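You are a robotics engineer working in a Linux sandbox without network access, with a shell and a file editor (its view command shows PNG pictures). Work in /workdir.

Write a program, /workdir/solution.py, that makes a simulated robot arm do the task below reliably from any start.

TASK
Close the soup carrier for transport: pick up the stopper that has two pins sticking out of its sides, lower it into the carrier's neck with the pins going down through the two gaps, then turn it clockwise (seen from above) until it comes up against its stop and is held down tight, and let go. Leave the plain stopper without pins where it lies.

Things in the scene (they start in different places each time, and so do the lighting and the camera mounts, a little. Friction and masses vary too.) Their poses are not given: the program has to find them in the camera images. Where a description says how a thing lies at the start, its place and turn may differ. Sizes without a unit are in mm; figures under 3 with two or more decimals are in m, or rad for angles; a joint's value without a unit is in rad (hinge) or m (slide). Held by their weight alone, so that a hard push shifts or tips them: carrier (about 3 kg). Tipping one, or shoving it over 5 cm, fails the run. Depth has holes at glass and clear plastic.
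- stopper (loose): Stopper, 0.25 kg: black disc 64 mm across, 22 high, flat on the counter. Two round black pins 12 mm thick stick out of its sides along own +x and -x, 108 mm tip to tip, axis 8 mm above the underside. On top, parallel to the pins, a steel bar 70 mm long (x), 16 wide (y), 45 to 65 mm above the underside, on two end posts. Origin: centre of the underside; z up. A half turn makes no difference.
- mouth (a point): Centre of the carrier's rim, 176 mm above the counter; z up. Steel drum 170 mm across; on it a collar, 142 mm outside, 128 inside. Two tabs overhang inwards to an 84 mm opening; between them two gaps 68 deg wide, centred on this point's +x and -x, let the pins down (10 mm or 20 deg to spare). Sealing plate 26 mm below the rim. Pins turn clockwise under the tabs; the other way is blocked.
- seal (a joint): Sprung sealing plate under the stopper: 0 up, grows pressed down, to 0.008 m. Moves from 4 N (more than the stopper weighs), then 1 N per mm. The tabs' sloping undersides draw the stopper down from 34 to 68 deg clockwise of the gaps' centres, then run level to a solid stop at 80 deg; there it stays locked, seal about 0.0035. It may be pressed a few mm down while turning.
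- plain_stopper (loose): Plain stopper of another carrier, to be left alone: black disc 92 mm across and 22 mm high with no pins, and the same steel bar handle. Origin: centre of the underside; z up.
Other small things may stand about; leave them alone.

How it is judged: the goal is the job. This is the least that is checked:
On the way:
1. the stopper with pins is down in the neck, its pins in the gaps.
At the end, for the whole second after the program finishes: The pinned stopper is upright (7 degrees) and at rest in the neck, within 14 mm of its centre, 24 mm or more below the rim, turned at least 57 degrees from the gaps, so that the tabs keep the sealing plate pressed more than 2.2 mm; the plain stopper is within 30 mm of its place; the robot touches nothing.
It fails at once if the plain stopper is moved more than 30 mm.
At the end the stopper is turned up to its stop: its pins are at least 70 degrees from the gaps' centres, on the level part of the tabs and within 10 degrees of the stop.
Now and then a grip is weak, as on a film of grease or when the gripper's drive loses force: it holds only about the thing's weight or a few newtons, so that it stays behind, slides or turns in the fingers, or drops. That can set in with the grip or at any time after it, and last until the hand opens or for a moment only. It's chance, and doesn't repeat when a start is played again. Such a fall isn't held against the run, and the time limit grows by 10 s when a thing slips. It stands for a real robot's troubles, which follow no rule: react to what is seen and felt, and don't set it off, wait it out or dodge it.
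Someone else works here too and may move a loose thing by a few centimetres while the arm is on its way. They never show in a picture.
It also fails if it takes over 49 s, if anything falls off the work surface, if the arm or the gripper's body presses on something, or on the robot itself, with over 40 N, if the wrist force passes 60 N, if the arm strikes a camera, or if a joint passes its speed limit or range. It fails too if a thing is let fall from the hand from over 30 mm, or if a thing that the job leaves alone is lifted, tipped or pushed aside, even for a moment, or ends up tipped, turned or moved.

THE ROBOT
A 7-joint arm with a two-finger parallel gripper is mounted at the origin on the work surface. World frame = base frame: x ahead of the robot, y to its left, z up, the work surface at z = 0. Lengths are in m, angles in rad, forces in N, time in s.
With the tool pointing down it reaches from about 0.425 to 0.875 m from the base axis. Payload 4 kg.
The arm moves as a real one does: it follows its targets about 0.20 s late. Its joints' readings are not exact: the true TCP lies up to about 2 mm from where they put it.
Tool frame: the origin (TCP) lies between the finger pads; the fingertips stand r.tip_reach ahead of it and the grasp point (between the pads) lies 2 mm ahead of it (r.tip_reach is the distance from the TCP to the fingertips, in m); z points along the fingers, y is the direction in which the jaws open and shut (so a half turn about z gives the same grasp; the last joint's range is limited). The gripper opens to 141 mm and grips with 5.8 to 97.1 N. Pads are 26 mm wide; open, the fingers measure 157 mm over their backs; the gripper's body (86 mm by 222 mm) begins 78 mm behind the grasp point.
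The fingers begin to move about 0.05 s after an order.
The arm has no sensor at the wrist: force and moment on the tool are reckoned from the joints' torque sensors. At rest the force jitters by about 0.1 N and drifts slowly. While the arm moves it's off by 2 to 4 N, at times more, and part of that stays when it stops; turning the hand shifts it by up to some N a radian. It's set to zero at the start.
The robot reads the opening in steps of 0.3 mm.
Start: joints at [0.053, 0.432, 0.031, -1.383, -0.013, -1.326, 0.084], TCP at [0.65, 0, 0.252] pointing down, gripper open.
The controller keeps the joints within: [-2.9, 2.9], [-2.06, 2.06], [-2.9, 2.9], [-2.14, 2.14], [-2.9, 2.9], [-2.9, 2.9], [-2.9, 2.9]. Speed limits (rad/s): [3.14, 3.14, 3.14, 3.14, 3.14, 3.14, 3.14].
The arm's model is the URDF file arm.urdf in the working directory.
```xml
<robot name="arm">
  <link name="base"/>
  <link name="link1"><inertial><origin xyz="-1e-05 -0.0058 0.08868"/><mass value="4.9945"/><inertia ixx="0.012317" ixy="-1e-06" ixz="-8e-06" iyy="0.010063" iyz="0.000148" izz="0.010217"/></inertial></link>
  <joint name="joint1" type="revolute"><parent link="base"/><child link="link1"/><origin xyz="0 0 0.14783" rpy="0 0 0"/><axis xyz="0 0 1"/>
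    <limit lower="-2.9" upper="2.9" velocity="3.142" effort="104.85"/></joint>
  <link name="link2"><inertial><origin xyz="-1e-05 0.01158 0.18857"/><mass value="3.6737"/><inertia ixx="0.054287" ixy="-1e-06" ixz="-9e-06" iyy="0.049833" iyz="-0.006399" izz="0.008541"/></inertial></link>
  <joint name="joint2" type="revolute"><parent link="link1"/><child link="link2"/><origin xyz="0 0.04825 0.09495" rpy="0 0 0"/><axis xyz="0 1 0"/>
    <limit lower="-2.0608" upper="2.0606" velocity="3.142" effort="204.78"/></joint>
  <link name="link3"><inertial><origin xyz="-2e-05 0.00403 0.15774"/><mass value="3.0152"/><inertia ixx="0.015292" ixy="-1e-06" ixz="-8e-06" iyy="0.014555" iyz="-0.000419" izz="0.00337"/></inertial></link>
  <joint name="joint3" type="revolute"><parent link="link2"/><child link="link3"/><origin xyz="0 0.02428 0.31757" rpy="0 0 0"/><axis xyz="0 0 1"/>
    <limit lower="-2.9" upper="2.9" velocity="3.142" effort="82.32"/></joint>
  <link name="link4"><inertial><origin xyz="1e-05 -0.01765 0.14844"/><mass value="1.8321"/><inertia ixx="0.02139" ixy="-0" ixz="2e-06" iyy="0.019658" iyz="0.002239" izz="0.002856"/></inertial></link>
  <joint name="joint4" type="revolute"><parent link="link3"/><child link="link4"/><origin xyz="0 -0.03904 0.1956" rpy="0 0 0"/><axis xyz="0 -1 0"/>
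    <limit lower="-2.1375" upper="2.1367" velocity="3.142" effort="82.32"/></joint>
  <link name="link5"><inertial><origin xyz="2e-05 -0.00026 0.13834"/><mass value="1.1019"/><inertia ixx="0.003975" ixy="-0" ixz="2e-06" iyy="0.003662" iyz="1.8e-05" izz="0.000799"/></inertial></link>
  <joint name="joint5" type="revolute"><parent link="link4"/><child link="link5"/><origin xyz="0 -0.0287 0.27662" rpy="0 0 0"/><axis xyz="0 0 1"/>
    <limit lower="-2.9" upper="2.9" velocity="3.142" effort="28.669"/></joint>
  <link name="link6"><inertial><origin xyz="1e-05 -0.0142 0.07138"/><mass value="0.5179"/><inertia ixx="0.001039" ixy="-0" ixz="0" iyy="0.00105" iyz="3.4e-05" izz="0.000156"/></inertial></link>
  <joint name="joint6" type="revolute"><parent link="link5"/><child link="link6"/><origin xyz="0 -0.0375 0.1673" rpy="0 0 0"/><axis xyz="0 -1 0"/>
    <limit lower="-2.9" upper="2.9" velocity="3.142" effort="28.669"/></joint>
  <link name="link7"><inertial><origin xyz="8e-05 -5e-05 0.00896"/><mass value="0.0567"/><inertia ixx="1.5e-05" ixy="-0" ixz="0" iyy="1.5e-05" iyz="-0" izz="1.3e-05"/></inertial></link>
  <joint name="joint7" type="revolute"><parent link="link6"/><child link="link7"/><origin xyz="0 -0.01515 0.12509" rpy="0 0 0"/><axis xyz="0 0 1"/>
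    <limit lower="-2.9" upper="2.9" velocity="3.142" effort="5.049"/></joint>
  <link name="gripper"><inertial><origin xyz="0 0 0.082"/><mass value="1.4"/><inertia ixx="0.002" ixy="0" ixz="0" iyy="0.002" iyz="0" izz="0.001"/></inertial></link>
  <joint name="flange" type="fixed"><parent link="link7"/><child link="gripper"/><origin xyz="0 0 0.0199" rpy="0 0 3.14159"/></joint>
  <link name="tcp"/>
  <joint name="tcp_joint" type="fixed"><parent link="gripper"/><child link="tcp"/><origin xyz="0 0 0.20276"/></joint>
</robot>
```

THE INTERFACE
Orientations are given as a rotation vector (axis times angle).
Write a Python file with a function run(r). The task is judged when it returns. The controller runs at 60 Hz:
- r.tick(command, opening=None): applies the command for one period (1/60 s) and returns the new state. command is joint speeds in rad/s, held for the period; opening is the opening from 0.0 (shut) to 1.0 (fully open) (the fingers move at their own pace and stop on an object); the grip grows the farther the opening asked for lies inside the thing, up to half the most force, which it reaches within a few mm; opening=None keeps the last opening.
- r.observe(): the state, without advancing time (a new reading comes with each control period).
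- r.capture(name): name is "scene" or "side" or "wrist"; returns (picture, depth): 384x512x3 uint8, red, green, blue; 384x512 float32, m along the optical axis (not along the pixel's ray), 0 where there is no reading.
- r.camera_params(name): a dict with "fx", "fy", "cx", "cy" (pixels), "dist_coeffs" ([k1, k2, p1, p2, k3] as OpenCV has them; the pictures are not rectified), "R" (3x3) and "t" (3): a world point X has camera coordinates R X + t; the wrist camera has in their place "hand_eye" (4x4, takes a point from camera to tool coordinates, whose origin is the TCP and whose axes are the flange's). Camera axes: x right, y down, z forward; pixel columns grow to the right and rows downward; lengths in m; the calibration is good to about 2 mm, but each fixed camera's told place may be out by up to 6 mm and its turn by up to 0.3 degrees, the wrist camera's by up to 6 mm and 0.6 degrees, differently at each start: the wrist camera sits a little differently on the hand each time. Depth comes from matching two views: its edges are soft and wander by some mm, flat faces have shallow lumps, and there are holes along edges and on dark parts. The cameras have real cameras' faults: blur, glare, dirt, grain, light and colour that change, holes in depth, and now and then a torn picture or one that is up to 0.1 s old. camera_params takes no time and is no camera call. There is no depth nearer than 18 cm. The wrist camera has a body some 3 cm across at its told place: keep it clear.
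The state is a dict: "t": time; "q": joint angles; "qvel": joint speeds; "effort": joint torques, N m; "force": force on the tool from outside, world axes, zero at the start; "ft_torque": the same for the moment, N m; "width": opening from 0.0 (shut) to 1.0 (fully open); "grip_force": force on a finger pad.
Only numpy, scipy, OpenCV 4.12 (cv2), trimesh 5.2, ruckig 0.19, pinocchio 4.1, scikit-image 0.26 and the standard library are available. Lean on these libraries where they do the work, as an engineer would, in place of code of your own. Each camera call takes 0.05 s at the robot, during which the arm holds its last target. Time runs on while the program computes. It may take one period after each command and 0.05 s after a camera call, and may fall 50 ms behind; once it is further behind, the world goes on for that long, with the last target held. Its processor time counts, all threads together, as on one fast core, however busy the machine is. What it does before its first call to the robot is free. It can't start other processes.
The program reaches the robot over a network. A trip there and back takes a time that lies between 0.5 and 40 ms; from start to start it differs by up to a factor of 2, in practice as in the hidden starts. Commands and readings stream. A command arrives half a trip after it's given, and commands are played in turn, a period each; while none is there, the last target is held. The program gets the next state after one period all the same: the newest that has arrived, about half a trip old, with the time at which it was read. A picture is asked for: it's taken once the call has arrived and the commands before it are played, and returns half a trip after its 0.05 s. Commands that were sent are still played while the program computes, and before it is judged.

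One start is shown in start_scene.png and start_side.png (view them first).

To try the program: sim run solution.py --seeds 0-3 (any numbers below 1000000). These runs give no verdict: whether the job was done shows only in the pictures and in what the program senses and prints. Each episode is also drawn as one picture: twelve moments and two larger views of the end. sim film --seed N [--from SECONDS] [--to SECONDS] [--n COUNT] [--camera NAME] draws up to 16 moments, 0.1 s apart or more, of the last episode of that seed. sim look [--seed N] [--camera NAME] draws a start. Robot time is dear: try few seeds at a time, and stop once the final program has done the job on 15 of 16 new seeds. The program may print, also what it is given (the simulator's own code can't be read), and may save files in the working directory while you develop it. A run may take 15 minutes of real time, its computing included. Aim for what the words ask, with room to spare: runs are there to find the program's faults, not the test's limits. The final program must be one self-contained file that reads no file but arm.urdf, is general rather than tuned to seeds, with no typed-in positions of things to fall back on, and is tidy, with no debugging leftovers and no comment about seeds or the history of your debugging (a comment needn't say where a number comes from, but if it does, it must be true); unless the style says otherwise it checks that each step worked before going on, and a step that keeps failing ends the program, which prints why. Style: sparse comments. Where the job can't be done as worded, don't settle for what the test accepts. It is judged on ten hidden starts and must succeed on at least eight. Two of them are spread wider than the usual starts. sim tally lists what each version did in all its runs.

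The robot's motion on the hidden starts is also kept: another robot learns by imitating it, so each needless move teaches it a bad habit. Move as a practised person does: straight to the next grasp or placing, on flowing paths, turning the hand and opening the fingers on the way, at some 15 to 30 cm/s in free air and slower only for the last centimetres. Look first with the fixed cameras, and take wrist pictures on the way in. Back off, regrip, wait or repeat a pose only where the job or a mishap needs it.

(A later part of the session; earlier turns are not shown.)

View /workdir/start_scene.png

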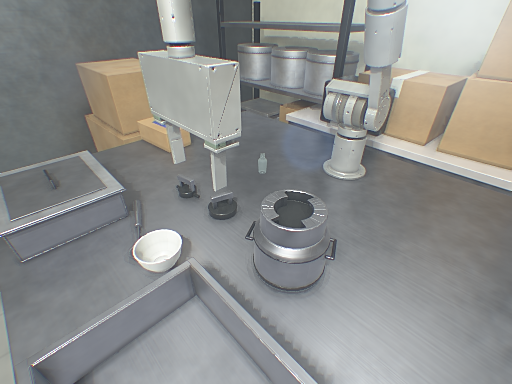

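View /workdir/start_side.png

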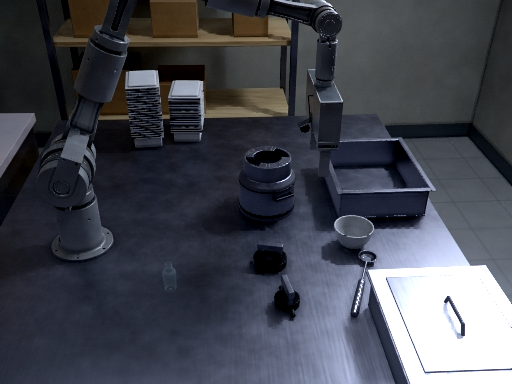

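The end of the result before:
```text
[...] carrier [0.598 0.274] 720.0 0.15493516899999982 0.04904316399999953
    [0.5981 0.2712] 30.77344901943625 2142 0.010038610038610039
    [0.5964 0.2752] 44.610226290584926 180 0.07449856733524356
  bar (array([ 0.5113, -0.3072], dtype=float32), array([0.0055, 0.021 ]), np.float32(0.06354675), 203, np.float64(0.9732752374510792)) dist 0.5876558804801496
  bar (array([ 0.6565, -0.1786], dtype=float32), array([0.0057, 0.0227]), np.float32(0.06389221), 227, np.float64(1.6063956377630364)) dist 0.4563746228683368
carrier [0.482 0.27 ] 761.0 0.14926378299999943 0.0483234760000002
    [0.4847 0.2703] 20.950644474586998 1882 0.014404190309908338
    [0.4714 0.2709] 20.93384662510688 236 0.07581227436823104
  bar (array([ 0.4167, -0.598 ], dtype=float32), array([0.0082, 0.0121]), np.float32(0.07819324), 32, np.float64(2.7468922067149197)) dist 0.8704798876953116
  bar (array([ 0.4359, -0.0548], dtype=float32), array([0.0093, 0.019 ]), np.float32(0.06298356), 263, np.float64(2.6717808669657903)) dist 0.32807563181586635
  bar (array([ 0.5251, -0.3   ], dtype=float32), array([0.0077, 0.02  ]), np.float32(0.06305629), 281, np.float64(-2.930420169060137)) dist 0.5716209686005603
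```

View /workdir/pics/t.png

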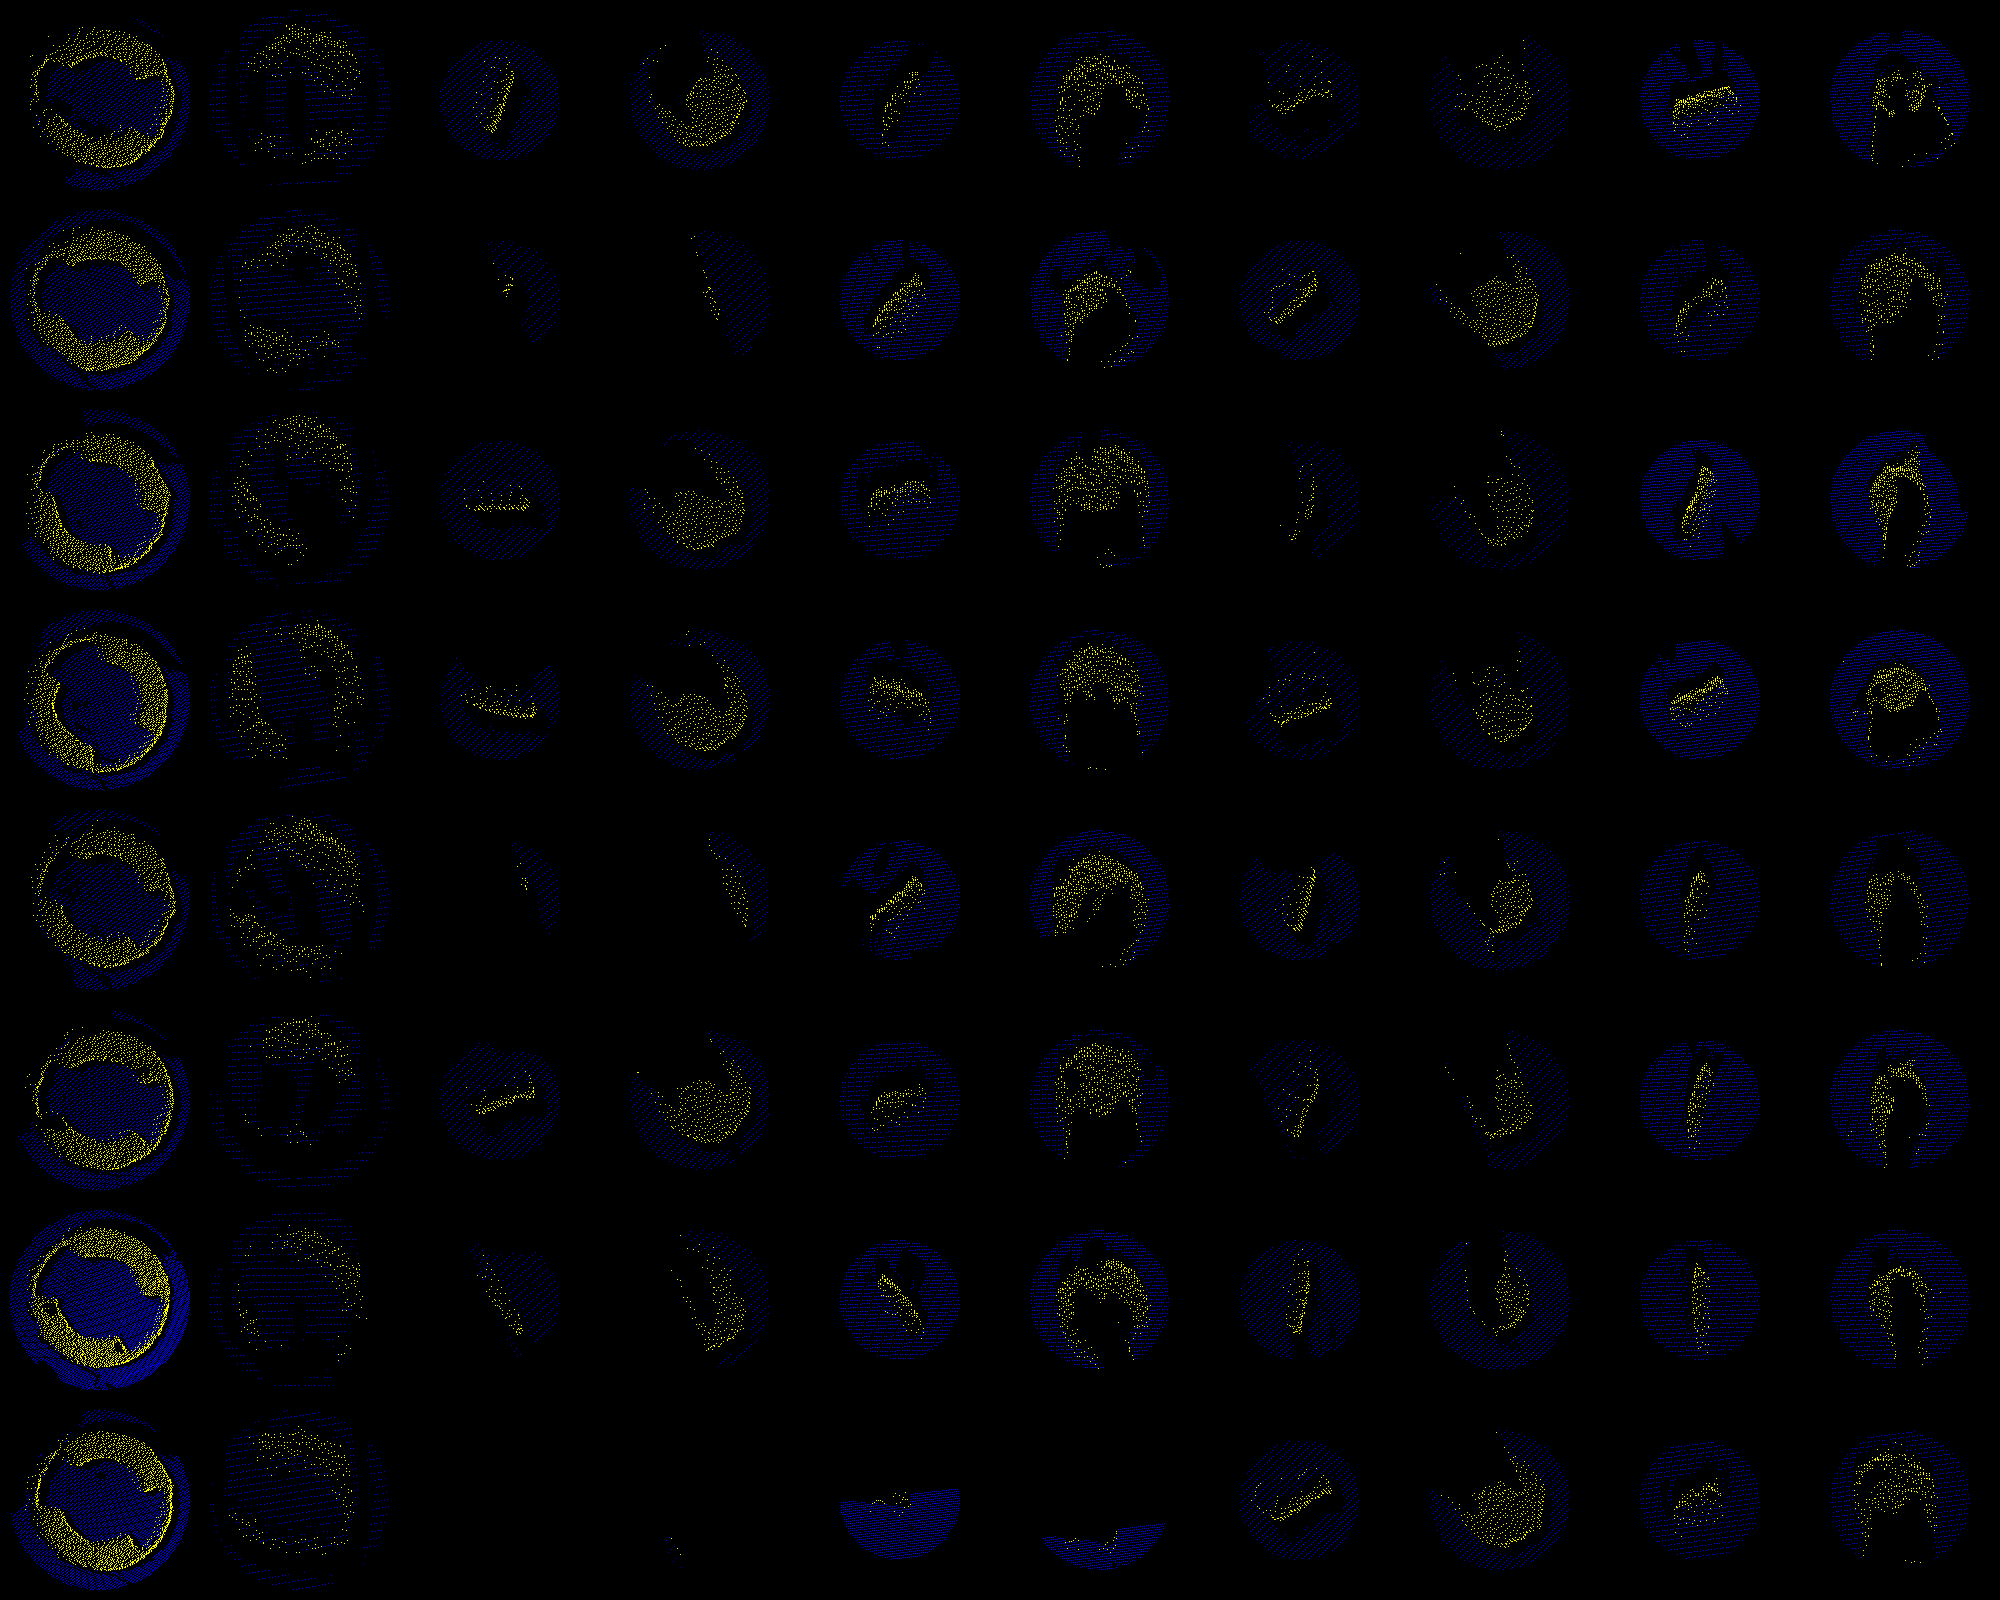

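```bash
cd /workdir; cat > dev/rec.py <<'E'

import pickle as _pk, time as _tm, traceback as _tb
class _Rec:
    def __init__(s,r): s.r=r; s.log=[]; s.caps=[]; s.tip_reach=r.tip_reach; s.par={}
    def tick(s,c,opening=None):
        st=s.r.tick(c,opening); s.log.append((np.array(c),opening,st)); return st
    def observe(s): return s.r.observe()
    def camera_params(s,n): s.par[n]=s.r.camera_params(n); return s.par[n]
    def capture(s,n):
        a=s.r.observe(); o=s.r.capture(n); s.caps.append((n,len(s.log),a,s.r.observe(),o)); return o
_run=run
def run(r):
    R=_Rec(r)
    try: _run(R)
    except Exception: print(_tb.format_exc())
    R.capture('scene')
    name=f'r{int(_tm.time()*1000)%10**8}'
    _pk.dump(dict(log=R.log,caps=R.caps,par=R.par),open(f'/workdir/data/{name}.pkl','wb'))
    print('log',name)
E
cat > dev/proto_body.py <<'E'
import pinocchio as pin
DT=1/60
def wrap(a): return (a+np.pi/2)%np.pi-np.pi/2
class Arm:
    def __init__(s,r):
        s.r=r;s.m=pin.buildModelFromUrdf('arm.urdf');s.d=s.m.createData();s.f=s.m.getFrameId('tcp')
        s.state=r.observe();s.q=s.state['q'].copy();T=s.fk(s.q)
        s.base=np.r_[T[:3,3],np.arctan2(T[1,0],T[0,0])];s.strokes=[];s.clock=0;s.opening=1.
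    def fk(s,q):
        pin.framesForwardKinematics(s.m,s.d,q);return s.d.oMf[s.f].homogeneous.copy()
    def goal(s): return s.base+sum(d for d,_,_ in s.strokes)
    def add(s,d,T,delay=0): s.strokes.append((np.array(d,float),s.clock+delay,T))
    def step(s):
        s.clock+=DT;p=s.base.copy()
        for d,t0,T in s.strokes: p+=d*(1-np.cos(np.pi*np.clip((s.clock-t0)/T,0,1)))/2
        c,n=np.cos(p[3]),np.sin(p[3]);R=np.array([[c,n,0],[n,-c,0],[0,0,-1]])
        T=s.fk(s.q);e=np.r_[p[:3]-T[:3,3],pin.log3(R@T[:3,:3].T)]
        J=pin.computeFrameJacobian(s.m,s.d,s.q,s.f,pin.LOCAL_WORLD_ALIGNED)
        Ji=J.T@np.linalg.inv(J@J.T+1e-5*np.eye(6));z=np.zeros(7);z[2]=-s.q[2]*.0
        dq=Ji@e;dq/=max(1,np.abs(dq).max()/DT/2.4);s.q+=dq
        s.state=s.r.tick(dq/DT,s.opening)
    def wait(s,t):
        for _ in range(round(t/DT)): s.step()
def run(r):
    np.set_printoptions(precision=4,suppress=True)
    a=Arm(r);vs=[]
    for c in('scene','side'):
        p=r.camera_params(c);T=np.eye(4);T[:3,:3]=p['R'].T;T[:3,3]=-p['R'].T@p['t']
        v=View(T,rays(p),r.capture(c)[1]);v.level();vs.append(v)
    p=r.camera_params('wrist');H=p['hand_eye'].copy();dirs=rays(p);dep=r.capture('wrist')[1]
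    Q=View(H,dirs,dep).pts
    F=[Q[(Q[:,2]<.012)&(abs(Q[:,1]-s*.072)<.02)&(abs(Q[:,0])<.03)] for s in(-1,1)]
    H[0,3]-=np.mean([np.percentile(f[:,0],97) for f in F])-.0125;H[1,3]-=np.mean([np.median(f[:,1]) for f in F])
    def look():
        dep=r.capture('wrist')[1];v=View(a.fk(r.observe()['q'])@H,dirs,dep);v.level();return v
    mouth=fit_mouth(vs[:1],find_carrier(vs)[0])[0]
    C=[]
    for b in find_bars(vs):
        if b[1][1]<.03 and b[2]<.08 and b[3]>80:
            pose,e=fit([(bar_outline,*gather(vs,b[0],.06,.045,.065))],[np.r_[b[0],b[4]]])
            n=[((np.linalg.norm(x-pose[:2],axis=1)>.036)).sum() for x in gather(vs,pose[:2],.044,.012,.022)]
            C.append((n[1]/sum(n),pose));print(C[-1])
    st=max(C,key=lambda c:c[0])[1];st[2]=wrap(st[2])
    d=np.r_[st[:2],0,st[2]]-a.goal();d[2]=0;T=max(np.linalg.norm(d[:2])/.2,abs(d[3])/1.2)
    a.add(d,T);a.add([0,0,.1-a.goal()[2],0],1.3,T*.6);a.opening=.5
    a.wait(T)
    for k in range(3):
        v=look();pose,e=fit([(bar_outline,*v.slice(st[:2],.07,.05,.065))],[st]);print(pose,st);a.wait(.3)
    g=a.goal();a.add([*(pose[:2]-g[:2]),0,wrap(pose[2]-g[3])],.4);a.add([0,0,.057-g[2],0],.7);a.wait(1.);look()
    a.opening=0;a.wait(1.);look()
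    g=a.goal();a.add([0,0,.26-g[2],0],1.3);d=np.r_[mouth[:2]-g[:2],0,wrap(mouth[2]-g[3]-.5)+.5];T=max(np.linalg.norm(d[:2])/.2,abs(d[3])/1.2);a.add(d,T,.9)
    a.wait(.7);look();a.wait(T-.1);look();a.wait(.7);v=look()
    m=fit_mouth([v],mouth[:2])[0];print(m,mouth)
    g=a.goal();a.add([*(m[:2]-g[:2]),0,wrap(m[2]-g[3])],.4);a.add([0,0,.215-g[2],0],.7);a.wait(.7);look()
    a.add([0,0,-.0125,0],1.2);a.wait(1.8);look()
    a.add([0,0,0,-np.radians(84)],2.5);a.wait(3);look();a.opening=.5;a.wait(.6);look();a.add([0,0,.07,0],.7);a.wait(1);look()
E
cat dev/vis.py dev/proto_body.py dev/rec.py > dev/proto.py; sim run dev/proto.py --seeds 0-2
```

```text
seed 0: ran (18.6 s, 0.07 s of it while the program computed)
  peaks (forces smoothed over 0.04 s; joint_speed as a share of its limit): {'wrist_N': 8.0, 'joint_speed': 0.29}
  printed:
    (np.float64(0.0311284046692607), array([ 0.529 , -0.0657,  1.9177]))
    (np.float64(0.8884120171673819), array([ 0.5894, -0.3903,  2.8301]))
    [ 0.5916 -0.3941 -0.2435] [ 0.5894 -0.3903 -0.3114]
    [ 0.5924 -0.3912 -0.2335] [ 0.5894 -0.3903 -0.3114]
    [ 0.5932 -0.3913 -0.2504] [ 0.5894 -0.3903 -0.3114]
    [0.422  0.2024 0.1683] [0.4201 0.1996 0.1669]
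    log r17798824
seed 1: ran (18.52 s, 0.08 s of it while the program computed)
  peaks (forces smoothed over 0.04 s; joint_speed as a share of its limit): {'wrist_N': 2.63, 'joint_speed': 0.29}
  printed:
    (np.float64(0.1565217391304348), array([ 0.5019, -0.124 , -2.722 ]))
    (np.float64(0.8008474576271186), array([ 0.5766, -0.3953,  2.784 ]))
    [ 0.5723 -0.3932 -0.3735] [ 0.5766 -0.3953 -0.3576]
    [ 0.574  -0.3904 -0.3735] [ 0.5766 -0.3953 -0.3576]
    [ 0.5747 -0.3907 -0.3657] [ 0.5766 -0.3953 -0.3576]
    [0.5203 0.1986 1.1   ] [0.5249 0.2006 1.0768]
    log r17801640
seed 2: ran (17.61 s, 0.13 s of it while the program computed)
  peaks (forces smoothed over 0.04 s; joint_speed as a share of its limit): {'wrist_N': 6.47, 'joint_speed': 0.27}; upsets: ['stopper was moved 19 mm at 1.9 s']
  printed:
    (np.float64(0.8496732026143791), array([ 0.4692, -0.2817,  2.35  ]))
    (np.float64(0.09829059829059829), array([ 0.5411, -0.081 ,  2.3874]))
    [ 0.4777 -0.3039 -0.7651] [ 0.4692 -0.2817 -0.7916]
    [ 0.48   -0.3001 -0.7571] [ 0.4692 -0.2817 -0.7916]
    [ 0.481  -0.2991 -0.7505] [ 0.4692 -0.2817 -0.7916]
    [0.5726 0.1534 0.2391] [0.5733 0.1573 0.2426]
    log r17798305
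seed 0 drawn, picture: /workdir/pics/film_11_0.png
seed 1 drawn, picture: /workdir/pics/film_11_1.png
seed 2 drawn, picture: /workdir/pics/film_11_2.png
3 run
```

```bash
cd /workdir; python -c "import matplotlib" ; cat > dev/plot.py <<'E'
import sys,pickle,cv2,numpy as np,pinocchio as pin
m=pin.buildModelFromUrdf('arm.urdf');D=m.createData();fid=m.getFrameId('tcp')
def fk(q):
    pin.framesForwardKinematics(m,D,q);return D.oMf[fid].homogeneous.copy()
def pose(q):
    T=fk(q);return np.r_[T[:3,3]*1000,np.degrees(np.arctan2(T[1,0],T[0,0]))]
def load(n):
    d=pickle.load(open(f'data/{n}.pkl','rb'));L=d['log']
    d['t']=np.array([l[2]['t'] for l in L]);q=np.array([l[2]['q'] for l in L])
    qc=d['caps'][0][2]['q']+np.cumsum([l[0] for l in L],0)/60
    d['q']=q;d['P']=np.array([pose(x) for x in q]);d['C']=np.array([pose(x) for x in qc])
    for k in('force','ft_torque','width','grip_force','effort'): d[k]=np.array([l[2][k] for l in L])
    return d
def panel(t,Y,name,W=1600,H=170):
    im=np.full((H,W,3),255,np.uint8);Y=Y.reshape(len(t),-1);lo,hi=Y.min(),Y.max()+1e-6
    X=(t-t[0])/(t[-1]-t[0])*(W-1)
    for s in range(int(t[0])+1,int(t[-1])+1):
        x=int((s-t[0])/(t[-1]-t[0])*(W-1));cv2.line(im,(x,0),(x,H),(220,220,220));cv2.putText(im,str(s),(x,H-3),0,.4,(0,0,0))
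    y0=int(H-5-(0-lo)/(hi-lo)*(H-10));cv2.line(im,(0,y0),(W,y0),(200,200,200))
    for y,c in zip(Y.T,[(0,0,255),(0,160,0),(255,0,0),(0,0,0)]):
        cv2.polylines(im,[np.c_[X,H-5-(y-lo)/(hi-lo)*(H-10)].astype(np.int32)],False,c)
    cv2.putText(im,f'{name} [{lo:.3f},{hi:.3f}]',(5,14),0,.5,(0,0,0));im[-1]=0;return im
if __name__=='__main__':
    d=load(sys.argv[1]);t=d['t'];k=(t>float(sys.argv[2]))&(t<float(sys.argv[3])) if len(sys.argv)>2 else t>0
    V=(d['P'][3:]-d['P'][:-3])/np.maximum(t[3:]-t[:-3],.01)[:,None];V=np.vstack([V[:2]*0,V,V[:1]*0])
    cv2.imwrite('pics/p.png',np.vstack([panel(t[k],y[k],n) for n,y in(('z',np.c_[d['P'][:,2],d['C'][:,2]]),('yaw',np.c_[d['P'][:,3],d['C'][:,3]]),('vel',np.c_[V[:,:3],np.linalg.norm(V[:,:3],axis=1)]),('err',(d['P']-d['C']).clip(-4,4)),('F',d['force']),('Tz',np.c_[d['ft_torque'][:,2],d['effort'][:,6]]),('w',(d['width']*141).clip(0,30)),('grip',d['grip_force']))]))
    rows=[]
    for n,i,a,b,(im,dep) in d['caps']:
        if n!='wrist':continue
        h=cv2.applyColorMap(np.clip((dep-.17)/.2*255,0,255).astype(np.uint8),cv2.COLORMAP_TURBO);h[dep==0]=0
        x=cv2.resize(np.hstack([im[100:280,170:390,::-1],h[100:280,170:390]]),None,fx=1.5,fy=1.5);cv2.putText(x,f"{a['t']:.2f} {b['t']:.2f}",(5,14),0,.5,(0,255,255));rows.append(x)
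    rows+=[rows[0]*0]*(-len(rows)%3)
    cv2.imwrite('pics/w.png',np.vstack([np.hstack(rows[i:i+3]) for i in range(0,len(rows),3)]))
E
python dev/plot.py r17798824
```

View /workdir/pics/film_11_0.png

View /workdir/pics/p.png

View /workdir/pics/w.png

```text
Traceback (most recent call last):
  File "<string>", line 1, in <module>
    import matplotlib
ModuleNotFoundError: No module named 'matplotlib'
```

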